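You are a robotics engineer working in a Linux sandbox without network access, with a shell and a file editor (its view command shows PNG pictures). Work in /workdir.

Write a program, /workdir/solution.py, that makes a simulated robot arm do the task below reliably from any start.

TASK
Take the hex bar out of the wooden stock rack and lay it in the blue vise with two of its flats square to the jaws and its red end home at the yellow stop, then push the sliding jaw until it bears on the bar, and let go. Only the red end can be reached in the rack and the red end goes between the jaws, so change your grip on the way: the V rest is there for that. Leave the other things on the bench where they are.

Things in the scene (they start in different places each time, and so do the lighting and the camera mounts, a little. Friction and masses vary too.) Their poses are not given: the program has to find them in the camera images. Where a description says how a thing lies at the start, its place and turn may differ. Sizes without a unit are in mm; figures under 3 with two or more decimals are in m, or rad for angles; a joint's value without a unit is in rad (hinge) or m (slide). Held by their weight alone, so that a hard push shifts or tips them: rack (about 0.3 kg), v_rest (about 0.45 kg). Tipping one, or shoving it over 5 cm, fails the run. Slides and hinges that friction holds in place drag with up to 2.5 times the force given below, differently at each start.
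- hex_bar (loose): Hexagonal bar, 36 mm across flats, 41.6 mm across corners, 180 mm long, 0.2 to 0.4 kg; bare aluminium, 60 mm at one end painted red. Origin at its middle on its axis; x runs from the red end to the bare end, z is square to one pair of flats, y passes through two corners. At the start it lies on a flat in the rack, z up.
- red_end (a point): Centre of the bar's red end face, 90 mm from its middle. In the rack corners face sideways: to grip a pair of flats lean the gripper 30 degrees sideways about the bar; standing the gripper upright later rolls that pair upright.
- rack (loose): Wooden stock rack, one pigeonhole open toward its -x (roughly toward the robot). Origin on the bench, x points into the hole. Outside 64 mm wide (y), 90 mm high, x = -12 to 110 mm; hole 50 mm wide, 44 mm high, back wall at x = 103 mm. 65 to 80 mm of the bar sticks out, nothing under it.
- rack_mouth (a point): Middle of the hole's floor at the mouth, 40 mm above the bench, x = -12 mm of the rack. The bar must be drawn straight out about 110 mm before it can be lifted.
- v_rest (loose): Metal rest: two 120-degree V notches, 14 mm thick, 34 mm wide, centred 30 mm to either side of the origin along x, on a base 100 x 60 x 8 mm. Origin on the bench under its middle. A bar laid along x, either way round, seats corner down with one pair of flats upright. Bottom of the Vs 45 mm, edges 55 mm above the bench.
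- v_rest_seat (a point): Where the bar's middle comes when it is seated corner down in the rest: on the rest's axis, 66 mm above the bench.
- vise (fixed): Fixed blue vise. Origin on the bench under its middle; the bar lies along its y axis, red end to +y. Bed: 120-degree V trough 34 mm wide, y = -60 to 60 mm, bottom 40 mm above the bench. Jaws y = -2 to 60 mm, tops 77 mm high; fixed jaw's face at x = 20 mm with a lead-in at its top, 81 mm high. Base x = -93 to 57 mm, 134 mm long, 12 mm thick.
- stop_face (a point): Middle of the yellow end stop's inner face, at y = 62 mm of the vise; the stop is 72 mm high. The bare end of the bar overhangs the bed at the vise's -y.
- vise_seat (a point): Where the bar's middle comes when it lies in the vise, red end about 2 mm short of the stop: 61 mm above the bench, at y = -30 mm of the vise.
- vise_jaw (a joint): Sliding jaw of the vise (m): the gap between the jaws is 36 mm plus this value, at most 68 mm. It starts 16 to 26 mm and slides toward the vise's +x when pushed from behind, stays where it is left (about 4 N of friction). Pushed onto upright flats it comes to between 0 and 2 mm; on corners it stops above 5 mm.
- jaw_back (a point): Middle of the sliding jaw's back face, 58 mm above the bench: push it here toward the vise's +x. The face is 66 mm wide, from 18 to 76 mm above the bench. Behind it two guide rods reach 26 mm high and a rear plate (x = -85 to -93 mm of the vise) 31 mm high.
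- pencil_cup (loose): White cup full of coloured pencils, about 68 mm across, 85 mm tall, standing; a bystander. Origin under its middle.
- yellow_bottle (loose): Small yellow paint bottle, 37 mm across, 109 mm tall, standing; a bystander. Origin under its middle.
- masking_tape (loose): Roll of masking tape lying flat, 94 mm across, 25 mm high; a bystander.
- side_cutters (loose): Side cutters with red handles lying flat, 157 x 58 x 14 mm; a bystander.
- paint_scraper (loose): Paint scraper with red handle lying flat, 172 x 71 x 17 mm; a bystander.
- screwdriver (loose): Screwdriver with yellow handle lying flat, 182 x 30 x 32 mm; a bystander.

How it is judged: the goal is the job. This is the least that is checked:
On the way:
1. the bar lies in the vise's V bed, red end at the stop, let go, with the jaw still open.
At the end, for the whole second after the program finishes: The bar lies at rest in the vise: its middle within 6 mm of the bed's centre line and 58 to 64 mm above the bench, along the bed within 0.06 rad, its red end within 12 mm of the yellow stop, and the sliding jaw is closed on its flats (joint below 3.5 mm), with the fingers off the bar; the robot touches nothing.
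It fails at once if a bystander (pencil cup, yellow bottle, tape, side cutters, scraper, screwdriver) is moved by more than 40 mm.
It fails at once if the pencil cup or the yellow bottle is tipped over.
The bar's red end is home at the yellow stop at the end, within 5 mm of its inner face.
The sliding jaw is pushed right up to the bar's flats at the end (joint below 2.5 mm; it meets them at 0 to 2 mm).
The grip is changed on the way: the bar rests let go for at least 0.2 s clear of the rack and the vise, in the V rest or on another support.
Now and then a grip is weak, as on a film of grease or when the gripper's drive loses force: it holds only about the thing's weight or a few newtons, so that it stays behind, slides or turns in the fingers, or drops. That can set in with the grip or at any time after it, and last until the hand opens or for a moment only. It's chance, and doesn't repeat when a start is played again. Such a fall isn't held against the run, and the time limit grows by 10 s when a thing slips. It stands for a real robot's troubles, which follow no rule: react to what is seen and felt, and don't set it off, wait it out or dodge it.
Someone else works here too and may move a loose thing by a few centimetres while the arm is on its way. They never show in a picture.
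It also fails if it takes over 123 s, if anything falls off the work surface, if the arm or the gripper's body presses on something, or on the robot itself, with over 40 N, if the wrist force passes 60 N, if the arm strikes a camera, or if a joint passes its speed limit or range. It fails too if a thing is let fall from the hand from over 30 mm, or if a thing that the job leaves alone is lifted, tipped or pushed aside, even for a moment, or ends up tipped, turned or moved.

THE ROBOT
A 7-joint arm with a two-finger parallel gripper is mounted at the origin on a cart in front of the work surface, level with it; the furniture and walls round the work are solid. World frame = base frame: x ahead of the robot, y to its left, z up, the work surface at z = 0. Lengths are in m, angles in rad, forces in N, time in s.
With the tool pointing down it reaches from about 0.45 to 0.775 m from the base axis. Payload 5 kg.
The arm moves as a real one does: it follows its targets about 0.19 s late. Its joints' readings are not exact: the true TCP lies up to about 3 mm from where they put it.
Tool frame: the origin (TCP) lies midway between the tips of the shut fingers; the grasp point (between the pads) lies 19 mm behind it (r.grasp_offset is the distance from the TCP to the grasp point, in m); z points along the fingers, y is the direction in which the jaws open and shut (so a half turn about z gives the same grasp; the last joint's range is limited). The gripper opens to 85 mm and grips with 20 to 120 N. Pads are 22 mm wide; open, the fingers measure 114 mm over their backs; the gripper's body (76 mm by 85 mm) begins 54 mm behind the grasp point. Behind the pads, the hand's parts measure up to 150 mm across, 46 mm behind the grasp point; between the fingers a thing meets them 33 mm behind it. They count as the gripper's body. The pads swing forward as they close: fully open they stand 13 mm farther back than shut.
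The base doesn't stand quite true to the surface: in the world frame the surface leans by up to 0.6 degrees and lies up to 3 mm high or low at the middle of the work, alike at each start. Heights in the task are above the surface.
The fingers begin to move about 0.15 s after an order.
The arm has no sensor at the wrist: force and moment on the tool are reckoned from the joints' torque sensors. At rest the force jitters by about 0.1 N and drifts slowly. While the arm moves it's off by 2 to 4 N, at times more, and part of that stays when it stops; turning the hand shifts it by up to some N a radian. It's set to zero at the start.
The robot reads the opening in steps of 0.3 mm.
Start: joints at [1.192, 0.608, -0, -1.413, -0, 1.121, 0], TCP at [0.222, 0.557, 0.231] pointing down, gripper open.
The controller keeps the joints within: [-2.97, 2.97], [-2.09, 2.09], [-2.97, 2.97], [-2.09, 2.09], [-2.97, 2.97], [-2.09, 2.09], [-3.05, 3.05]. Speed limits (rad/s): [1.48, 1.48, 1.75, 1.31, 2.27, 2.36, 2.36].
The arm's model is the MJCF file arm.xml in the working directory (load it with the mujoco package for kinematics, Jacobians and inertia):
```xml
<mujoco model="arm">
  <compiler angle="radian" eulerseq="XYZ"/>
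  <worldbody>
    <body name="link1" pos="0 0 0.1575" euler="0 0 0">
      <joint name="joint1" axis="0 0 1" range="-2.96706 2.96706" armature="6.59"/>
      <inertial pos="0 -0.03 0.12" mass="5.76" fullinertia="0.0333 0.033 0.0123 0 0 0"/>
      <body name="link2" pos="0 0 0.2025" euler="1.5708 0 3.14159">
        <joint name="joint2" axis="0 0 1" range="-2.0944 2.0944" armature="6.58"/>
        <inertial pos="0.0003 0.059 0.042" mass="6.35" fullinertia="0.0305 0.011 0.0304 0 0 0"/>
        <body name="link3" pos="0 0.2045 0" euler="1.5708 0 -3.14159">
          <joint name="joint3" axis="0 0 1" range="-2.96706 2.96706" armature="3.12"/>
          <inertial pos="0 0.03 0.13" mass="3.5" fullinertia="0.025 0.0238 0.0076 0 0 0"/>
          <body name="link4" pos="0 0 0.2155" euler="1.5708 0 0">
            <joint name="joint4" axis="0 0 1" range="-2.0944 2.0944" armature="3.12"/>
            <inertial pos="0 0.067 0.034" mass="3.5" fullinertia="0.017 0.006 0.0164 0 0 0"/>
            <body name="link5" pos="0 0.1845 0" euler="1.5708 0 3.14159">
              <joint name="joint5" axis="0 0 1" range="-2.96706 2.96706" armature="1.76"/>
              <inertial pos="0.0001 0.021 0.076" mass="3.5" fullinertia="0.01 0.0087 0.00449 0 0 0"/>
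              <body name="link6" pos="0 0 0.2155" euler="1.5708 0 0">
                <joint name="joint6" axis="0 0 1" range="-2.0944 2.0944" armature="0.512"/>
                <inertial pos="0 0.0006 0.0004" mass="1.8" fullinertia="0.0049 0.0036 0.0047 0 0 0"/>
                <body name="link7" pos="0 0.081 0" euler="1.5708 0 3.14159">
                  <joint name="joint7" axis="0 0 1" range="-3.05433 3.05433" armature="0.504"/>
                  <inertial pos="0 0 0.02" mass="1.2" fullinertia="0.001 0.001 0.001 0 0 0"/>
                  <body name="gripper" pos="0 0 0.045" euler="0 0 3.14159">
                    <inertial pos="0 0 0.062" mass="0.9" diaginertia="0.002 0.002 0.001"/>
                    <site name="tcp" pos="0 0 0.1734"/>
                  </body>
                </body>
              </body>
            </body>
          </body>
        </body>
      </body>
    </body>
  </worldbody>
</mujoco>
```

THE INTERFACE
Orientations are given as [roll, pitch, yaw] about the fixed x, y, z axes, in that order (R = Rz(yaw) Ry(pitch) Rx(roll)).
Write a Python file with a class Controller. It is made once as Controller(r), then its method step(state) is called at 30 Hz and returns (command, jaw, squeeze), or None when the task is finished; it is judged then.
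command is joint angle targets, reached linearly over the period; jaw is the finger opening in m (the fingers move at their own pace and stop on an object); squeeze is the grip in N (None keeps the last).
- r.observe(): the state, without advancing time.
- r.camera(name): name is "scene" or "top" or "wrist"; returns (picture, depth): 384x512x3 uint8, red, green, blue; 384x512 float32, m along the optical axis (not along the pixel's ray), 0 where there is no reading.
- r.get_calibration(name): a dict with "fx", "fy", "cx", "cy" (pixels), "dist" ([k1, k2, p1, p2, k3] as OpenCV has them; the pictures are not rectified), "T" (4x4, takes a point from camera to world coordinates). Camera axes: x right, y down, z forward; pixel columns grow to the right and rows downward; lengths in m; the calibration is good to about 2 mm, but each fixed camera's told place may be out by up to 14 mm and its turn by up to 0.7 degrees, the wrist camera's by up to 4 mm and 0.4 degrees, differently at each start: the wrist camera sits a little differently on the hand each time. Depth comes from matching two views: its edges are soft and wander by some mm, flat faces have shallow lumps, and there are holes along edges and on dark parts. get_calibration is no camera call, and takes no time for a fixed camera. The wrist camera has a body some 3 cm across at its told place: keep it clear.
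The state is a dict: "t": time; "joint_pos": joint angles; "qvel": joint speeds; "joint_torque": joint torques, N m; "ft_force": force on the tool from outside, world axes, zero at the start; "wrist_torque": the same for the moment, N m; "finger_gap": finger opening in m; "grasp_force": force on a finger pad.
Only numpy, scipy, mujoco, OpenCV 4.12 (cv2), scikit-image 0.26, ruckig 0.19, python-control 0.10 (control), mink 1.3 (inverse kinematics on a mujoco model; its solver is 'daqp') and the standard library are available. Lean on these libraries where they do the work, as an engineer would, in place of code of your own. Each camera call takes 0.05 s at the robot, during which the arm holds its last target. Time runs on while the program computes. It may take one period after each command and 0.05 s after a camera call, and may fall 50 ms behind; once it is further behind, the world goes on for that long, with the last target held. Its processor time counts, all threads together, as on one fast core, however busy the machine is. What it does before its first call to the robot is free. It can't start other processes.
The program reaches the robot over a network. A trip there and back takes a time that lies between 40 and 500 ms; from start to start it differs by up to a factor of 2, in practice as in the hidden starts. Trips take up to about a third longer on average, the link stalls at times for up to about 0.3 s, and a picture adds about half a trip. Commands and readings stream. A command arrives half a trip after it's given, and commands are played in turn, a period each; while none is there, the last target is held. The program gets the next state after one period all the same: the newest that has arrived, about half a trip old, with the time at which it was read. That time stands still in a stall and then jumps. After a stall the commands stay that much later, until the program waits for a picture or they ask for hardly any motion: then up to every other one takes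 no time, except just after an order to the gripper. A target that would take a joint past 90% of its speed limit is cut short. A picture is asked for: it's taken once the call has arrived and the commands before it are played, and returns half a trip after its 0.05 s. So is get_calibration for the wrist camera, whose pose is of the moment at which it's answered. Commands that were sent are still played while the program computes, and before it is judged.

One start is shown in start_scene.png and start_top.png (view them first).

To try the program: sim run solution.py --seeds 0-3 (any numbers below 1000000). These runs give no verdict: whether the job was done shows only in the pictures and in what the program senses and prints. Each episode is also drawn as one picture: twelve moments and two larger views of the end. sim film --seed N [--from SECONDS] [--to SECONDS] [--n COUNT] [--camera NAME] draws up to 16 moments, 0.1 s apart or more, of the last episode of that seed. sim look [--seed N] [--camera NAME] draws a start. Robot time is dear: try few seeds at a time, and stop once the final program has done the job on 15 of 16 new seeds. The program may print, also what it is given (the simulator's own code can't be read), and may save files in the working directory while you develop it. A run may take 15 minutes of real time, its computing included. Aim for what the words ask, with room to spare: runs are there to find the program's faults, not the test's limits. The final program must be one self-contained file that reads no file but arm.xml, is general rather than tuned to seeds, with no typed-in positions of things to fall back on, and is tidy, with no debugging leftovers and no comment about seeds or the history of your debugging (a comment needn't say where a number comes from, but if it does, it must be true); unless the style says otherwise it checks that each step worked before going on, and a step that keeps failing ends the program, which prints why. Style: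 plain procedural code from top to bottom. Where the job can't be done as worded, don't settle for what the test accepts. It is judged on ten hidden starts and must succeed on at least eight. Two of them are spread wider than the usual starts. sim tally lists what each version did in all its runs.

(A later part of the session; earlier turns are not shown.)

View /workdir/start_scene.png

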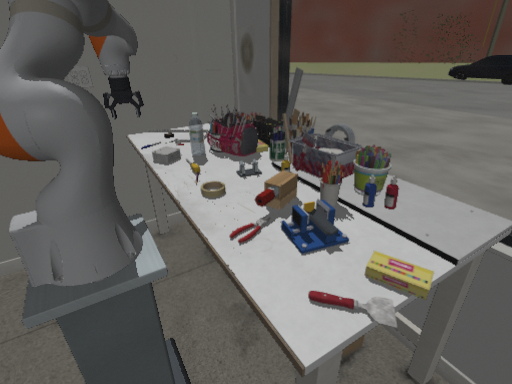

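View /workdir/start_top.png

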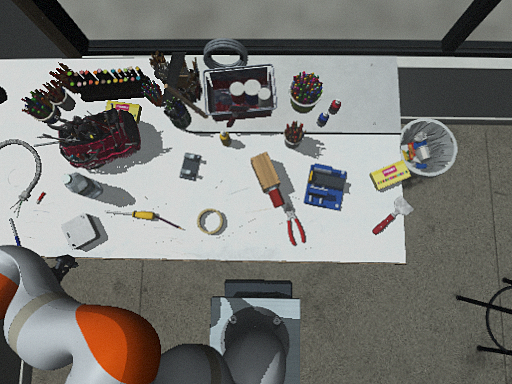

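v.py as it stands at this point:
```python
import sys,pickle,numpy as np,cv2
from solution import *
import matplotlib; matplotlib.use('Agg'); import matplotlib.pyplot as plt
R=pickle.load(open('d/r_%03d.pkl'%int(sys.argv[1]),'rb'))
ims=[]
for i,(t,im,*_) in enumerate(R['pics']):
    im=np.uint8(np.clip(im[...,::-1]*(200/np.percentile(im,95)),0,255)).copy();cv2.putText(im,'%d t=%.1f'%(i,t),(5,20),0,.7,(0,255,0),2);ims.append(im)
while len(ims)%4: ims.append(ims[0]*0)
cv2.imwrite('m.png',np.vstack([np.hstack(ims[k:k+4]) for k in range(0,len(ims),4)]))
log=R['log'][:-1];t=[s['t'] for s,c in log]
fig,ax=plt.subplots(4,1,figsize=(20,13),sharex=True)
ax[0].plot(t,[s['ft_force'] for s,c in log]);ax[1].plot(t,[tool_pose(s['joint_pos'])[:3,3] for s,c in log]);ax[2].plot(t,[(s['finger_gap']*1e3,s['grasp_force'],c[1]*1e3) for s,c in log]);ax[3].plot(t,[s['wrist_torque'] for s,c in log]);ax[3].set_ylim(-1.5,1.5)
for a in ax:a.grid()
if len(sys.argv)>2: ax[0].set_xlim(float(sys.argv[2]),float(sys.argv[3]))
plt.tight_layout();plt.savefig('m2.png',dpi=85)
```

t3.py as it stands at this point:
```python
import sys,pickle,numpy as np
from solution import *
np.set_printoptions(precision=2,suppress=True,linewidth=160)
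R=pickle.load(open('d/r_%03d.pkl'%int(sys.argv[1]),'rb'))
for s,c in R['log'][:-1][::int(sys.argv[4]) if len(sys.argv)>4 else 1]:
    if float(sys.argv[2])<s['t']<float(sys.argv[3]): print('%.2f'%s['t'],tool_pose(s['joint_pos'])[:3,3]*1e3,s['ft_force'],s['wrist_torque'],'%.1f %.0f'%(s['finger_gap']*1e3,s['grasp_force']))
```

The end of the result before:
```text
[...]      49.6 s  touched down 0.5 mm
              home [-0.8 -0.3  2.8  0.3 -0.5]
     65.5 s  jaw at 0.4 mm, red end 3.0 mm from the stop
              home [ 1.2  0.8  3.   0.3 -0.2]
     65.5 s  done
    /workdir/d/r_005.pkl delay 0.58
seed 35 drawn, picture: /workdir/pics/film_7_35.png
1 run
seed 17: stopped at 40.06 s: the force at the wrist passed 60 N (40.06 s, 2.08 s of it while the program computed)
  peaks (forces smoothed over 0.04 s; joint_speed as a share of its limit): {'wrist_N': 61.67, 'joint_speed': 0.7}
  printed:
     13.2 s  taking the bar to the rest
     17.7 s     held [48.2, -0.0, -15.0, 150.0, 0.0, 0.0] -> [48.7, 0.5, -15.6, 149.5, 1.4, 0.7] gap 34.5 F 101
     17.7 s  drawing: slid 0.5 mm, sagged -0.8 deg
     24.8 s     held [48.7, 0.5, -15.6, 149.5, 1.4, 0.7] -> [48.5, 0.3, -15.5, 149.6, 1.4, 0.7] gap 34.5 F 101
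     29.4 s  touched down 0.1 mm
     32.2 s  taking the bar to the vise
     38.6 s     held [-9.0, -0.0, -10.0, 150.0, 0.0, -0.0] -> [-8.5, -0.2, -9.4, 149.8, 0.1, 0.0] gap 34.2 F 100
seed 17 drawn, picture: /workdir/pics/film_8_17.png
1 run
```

View /workdir/pics/film_6_21.png

View /workdir/pics/film_8_17.png

```bash
cd /workdir; python v.py 4; python t3.py 4 14.2 20 3; sim film --seed 21 --from 16 --to 39 --n 16 --camera wrist
```

View /workdir/m.png

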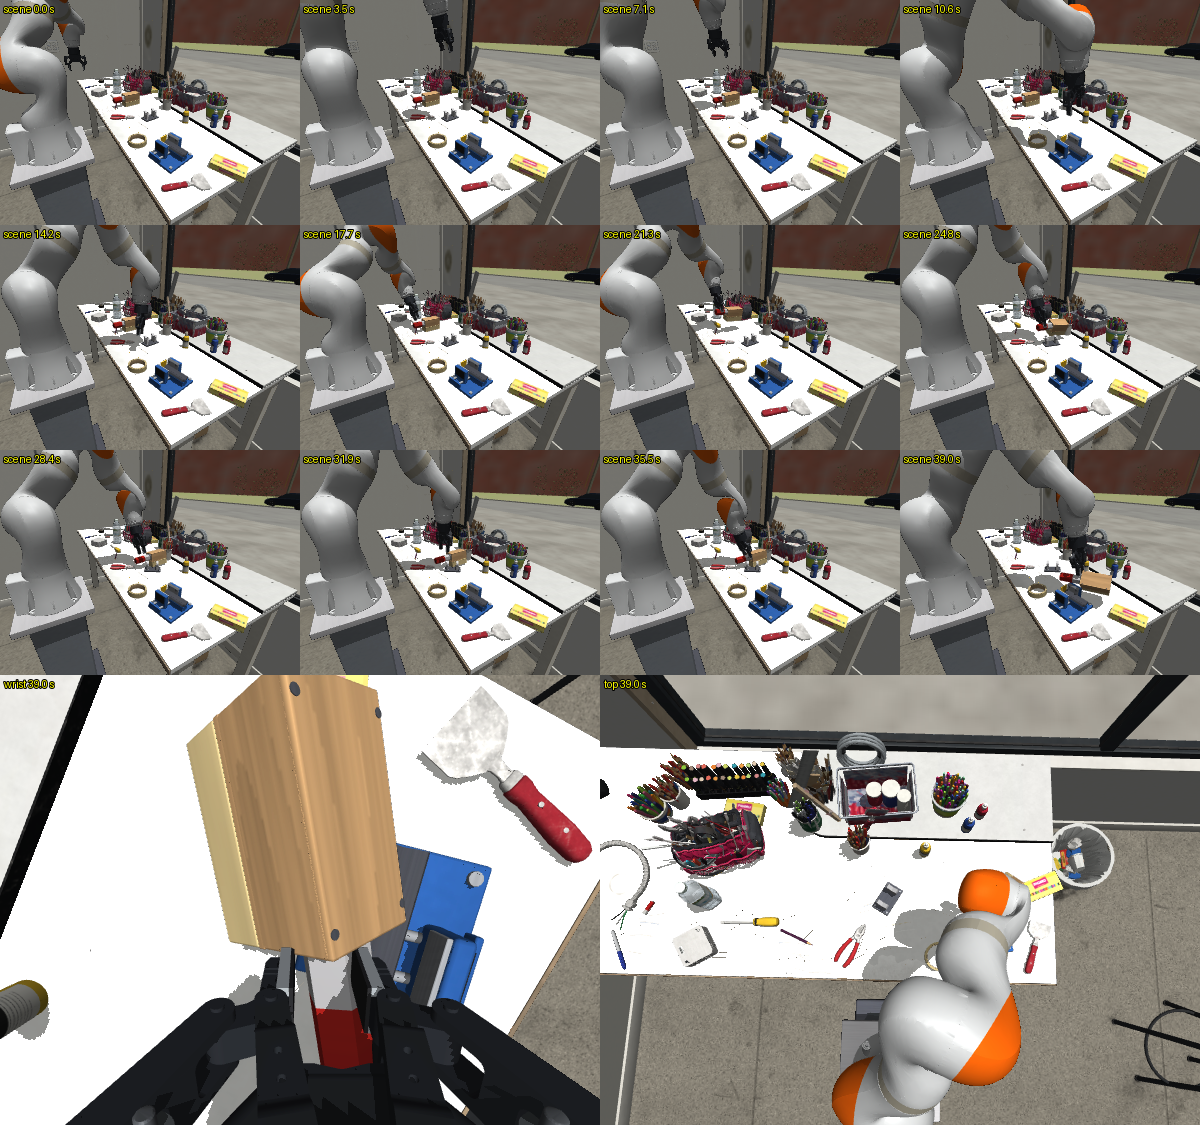

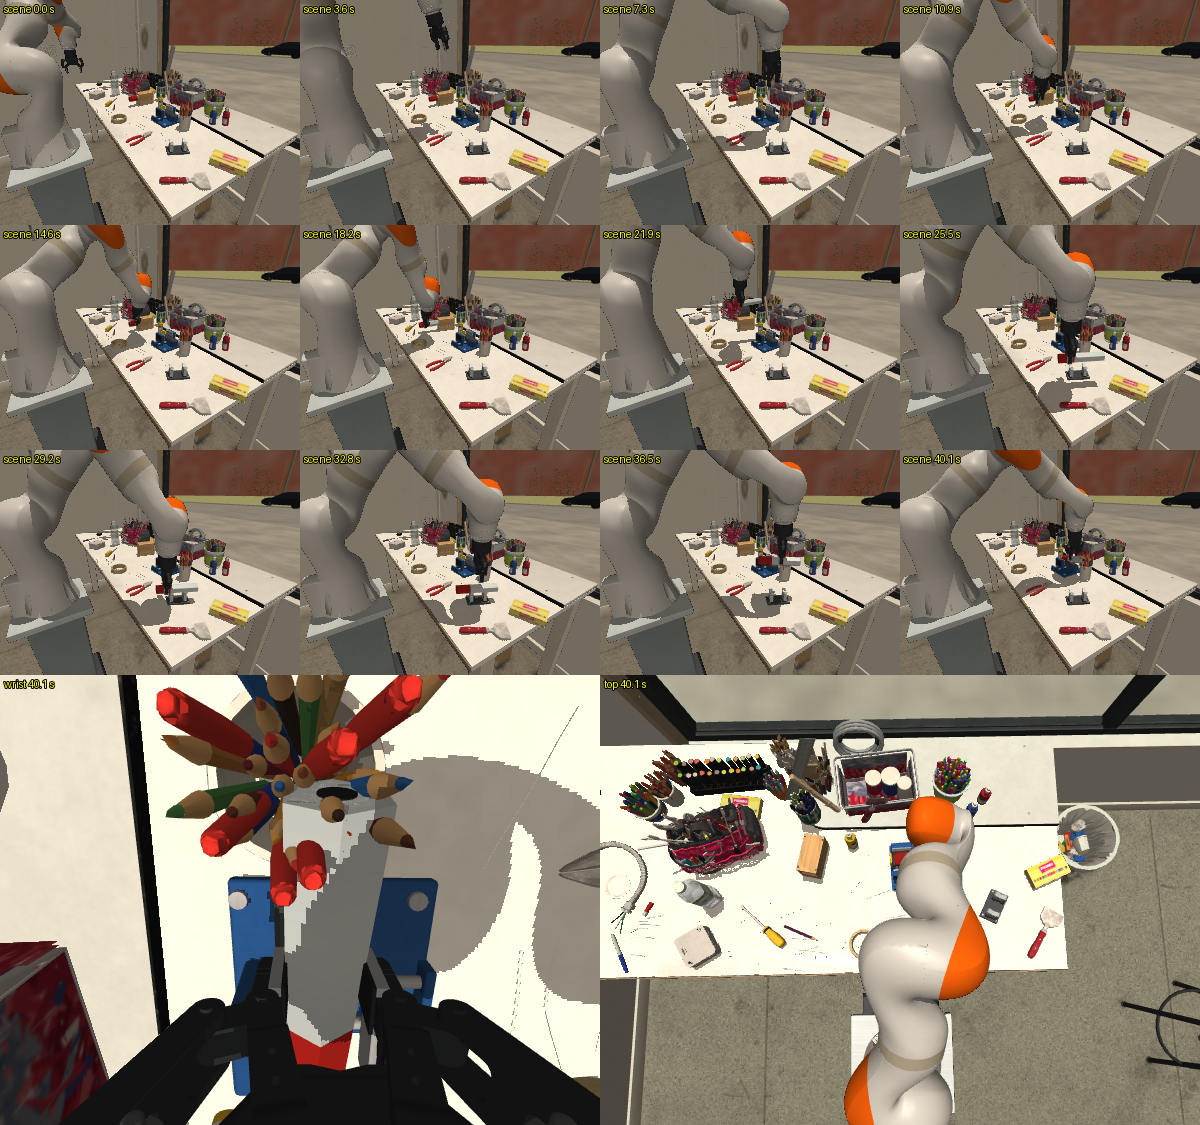

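```text
14.25 [ 574.75 -145.36   92.19] [-1.3   0.68  1.3 ] [0.57 0.41 0.22] 62.1 0
14.35 [ 574.51 -145.91   90.52] [-1.77 -1.5   1.52] [0.28 0.5  0.19] 62.1 0
14.46 [ 573.99 -146.76   87.25] [0.17 0.27 0.06] [0.41 0.26 0.01] 62.1 0
14.54 [ 573.5  -147.4    84.27] [-0.   -0.26  1.45] [ 0.54  0.21 -0.02] 62.1 0
14.65 [ 573.14 -147.97   80.8 ] [-0.59  0.85  0.56] [0.64 0.33 0.1 ] 62.1 0
14.76 [ 573.09 -148.28   78.62] [-1.22  0.06  0.89] [0.57 0.4  0.11] 62.1 0
14.86 [ 573.11 -148.39   77.68] [-0.78 -0.69  1.64] [0.54 0.31 0.04] 62.1 0
14.95 [ 573.41 -148.73   76.77] [-1.14 -0.78  1.53] [0.42 0.38 0.03] 62.1 0
15.06 [ 574.59 -150.33   73.35] [-1.25  0.76  1.83] [0.68 0.4  0.17] 62.1 0
15.16 [ 576.37 -152.78   67.94] [0.44 0.43 1.7 ] [ 0.66  0.14 -0.04] 62.1 0
15.25 [ 578.21 -155.57   62.12] [-0.86  0.66  1.99] [0.77 0.33 0.15] 62.1 0
15.36 [ 580.58 -158.9    54.82] [-0.56  0.77  1.78] [0.79 0.29 0.12] 62.1 0
15.44 [ 582.27 -161.34   49.62] [-0.05 -0.2   0.56] [0.61 0.28 0.06] 62.1 0
15.56 [ 583.6  -163.48   44.88] [-1.07  0.68  0.98] [0.75 0.42 0.19] 62.1 0
15.66 [ 584.18 -164.21   43.32] [-1.96  0.23  0.96] [0.63 0.55 0.26] 62.1 0
15.76 [ 584.39 -164.49   42.69] [-1.02 -0.33  1.15] [0.54 0.4  0.1 ] 62.1 0
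15.86 [ 584.44 -164.56   42.46] [-1.01 -0.13  1.43] [0.6  0.37 0.1 ] 50.0 0
15.94 [ 584.52 -164.59   42.46] [-0.91 -0.32  1.25] [0.55 0.4  0.11] 37.6 0
16.06 [ 584.7  -164.74   42.66] [-3.45  0.65  9.94] [0.09 0.14 0.03] 34.5 99
16.14 [ 584.68 -164.74   42.62] [-3.47  0.52 10.07] [0.09 0.14 0.03] 34.5 99
16.26 [ 584.69 -164.73   42.65] [-3.68  0.76 10.04] [0.09 0.16 0.02] 34.5 99
16.36 [ 584.7  -164.72   42.65] [-3.5   0.7  10.05] [0.1  0.16 0.  ] 34.5 99
16.44 [ 584.69 -164.79   42.68] [-3.49  0.81 10.07] [0.09 0.16 0.02] 34.5 99
16.55 [ 584.68 -164.81   42.66] [-3.51  0.71 10.05] [0.07 0.14 0.03] 34.5 99
16.66 [ 584.69 -164.66   42.87] [ 0.46 -0.26  1.76] [0.43 0.11 0.17] 34.5 99
16.74 [ 584.45 -164.61   43.52] [-0.33 -0.25 -3.11] [0.63 0.66 0.01] 34.5 100
16.86 [ 584.34 -164.62   44.6 ] [-1.14  1.41 -3.4 ] [0.83 0.84 0.25] 34.5 100
16.96 [ 582.89 -165.57   44.94] [-0.2   0.85 -3.2 ] [0.73 0.73 0.2 ] 34.5 100
17.04 [ 579.51 -168.06   45.15] [ 0.15  1.06 -3.64] [0.7  0.69 0.13] 34.5 100
17.15 [ 572.58 -173.09   45.22] [ 0.52  0.58 -2.95] [ 0.76  0.53 -0.  ] 34.5 100
17.26 [ 564.44 -178.95   45.29] [ 1.08  1.15 -3.58] [ 0.77  0.45 -0.05] 34.5 100
17.36 [ 556.47 -184.6    45.27] [ 0.41  0.93 -2.76] [ 0.84  0.51 -0.01] 34.5 100
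17.46 [ 557.04 -185.09   45.28] [-5.67 -2.67 -4.02] [ 0.46  1.16 -0.01] 34.5 100
17.55 [ 569.33 -176.37   45.29] [-0.07 -0.24 -2.45] [0.61 0.79 0.24] 34.5 100
17.65 [ 576.92 -170.28   45.09] [ 0.38  0.41 -3.55] [0.6  0.7  0.12] 34.5 100
17.75 [ 579.94 -167.76   44.99] [-0.94 -0.4  -3.3 ] [0.53 0.8  0.12] 34.5 100
17.86 [ 581.13 -166.79   44.96] [-1.58 -0.2  -2.95] [0.64 0.88 0.21] 34.5 100
18.63 [ 581.71 -166.34   44.95] [-1.48 -0.02 -3.  ] [0.68 0.85 0.19] 34.5 100
18.72 [ 581.72 -166.31   44.94] [-1.31  0.1  -3.03] [0.68 0.84 0.17] 34.5 100
18.83 [ 581.74 -166.3    44.94] [-1.56  0.2  -2.94] [0.68 0.85 0.17] 34.5 100
18.93 [ 581.73 -166.32   44.95] [-1.43  0.16 -2.93] [0.68 0.84 0.18] 34.5 100
19.03 [ 581.67 -166.36   44.92] [-1.42  0.22 -3.19] [0.66 0.84 0.18] 34.5 100
19.12 [ 581.74 -166.32   44.67] [-1.34  0.37 -2.7 ] [0.72 0.78 0.17] 34.5 100
19.23 [ 581.72 -166.31   43.59] [-1.53  0.51 -3.57] [0.68 0.89 0.21] 34.5 100
19.33 [ 581.7  -166.33   42.92] [-2.32  0.41 -0.43] [0.49 0.73 0.16] 34.5 100
19.42 [ 581.83 -166.35   42.77] [-1.74  0.79  0.36] [0.6  0.57 0.25] 45.2 0
19.53 [ 581.81 -166.34   42.6 ] [-1.37  0.8   0.17] [0.58 0.52 0.21] 53.8 0
19.63 [ 581.85 -166.41   42.63] [-1.55  0.65  0.25] [0.58 0.55 0.23] 54.2 0
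19.73 [ 581.84 -166.33   42.58] [-1.49  0.82  0.1 ] [0.58 0.55 0.24] 54.2 0
19.83 [ 581.85 -166.34   42.57] [-1.48  0.91  0.18] [0.59 0.57 0.25] 54.2 0
19.92 [ 581.82 -166.35   42.62] [-1.65  0.44 -0.09] [0.54 0.58 0.23] 54.2 0
picture: /workdir/pics/part_2_21.png
```

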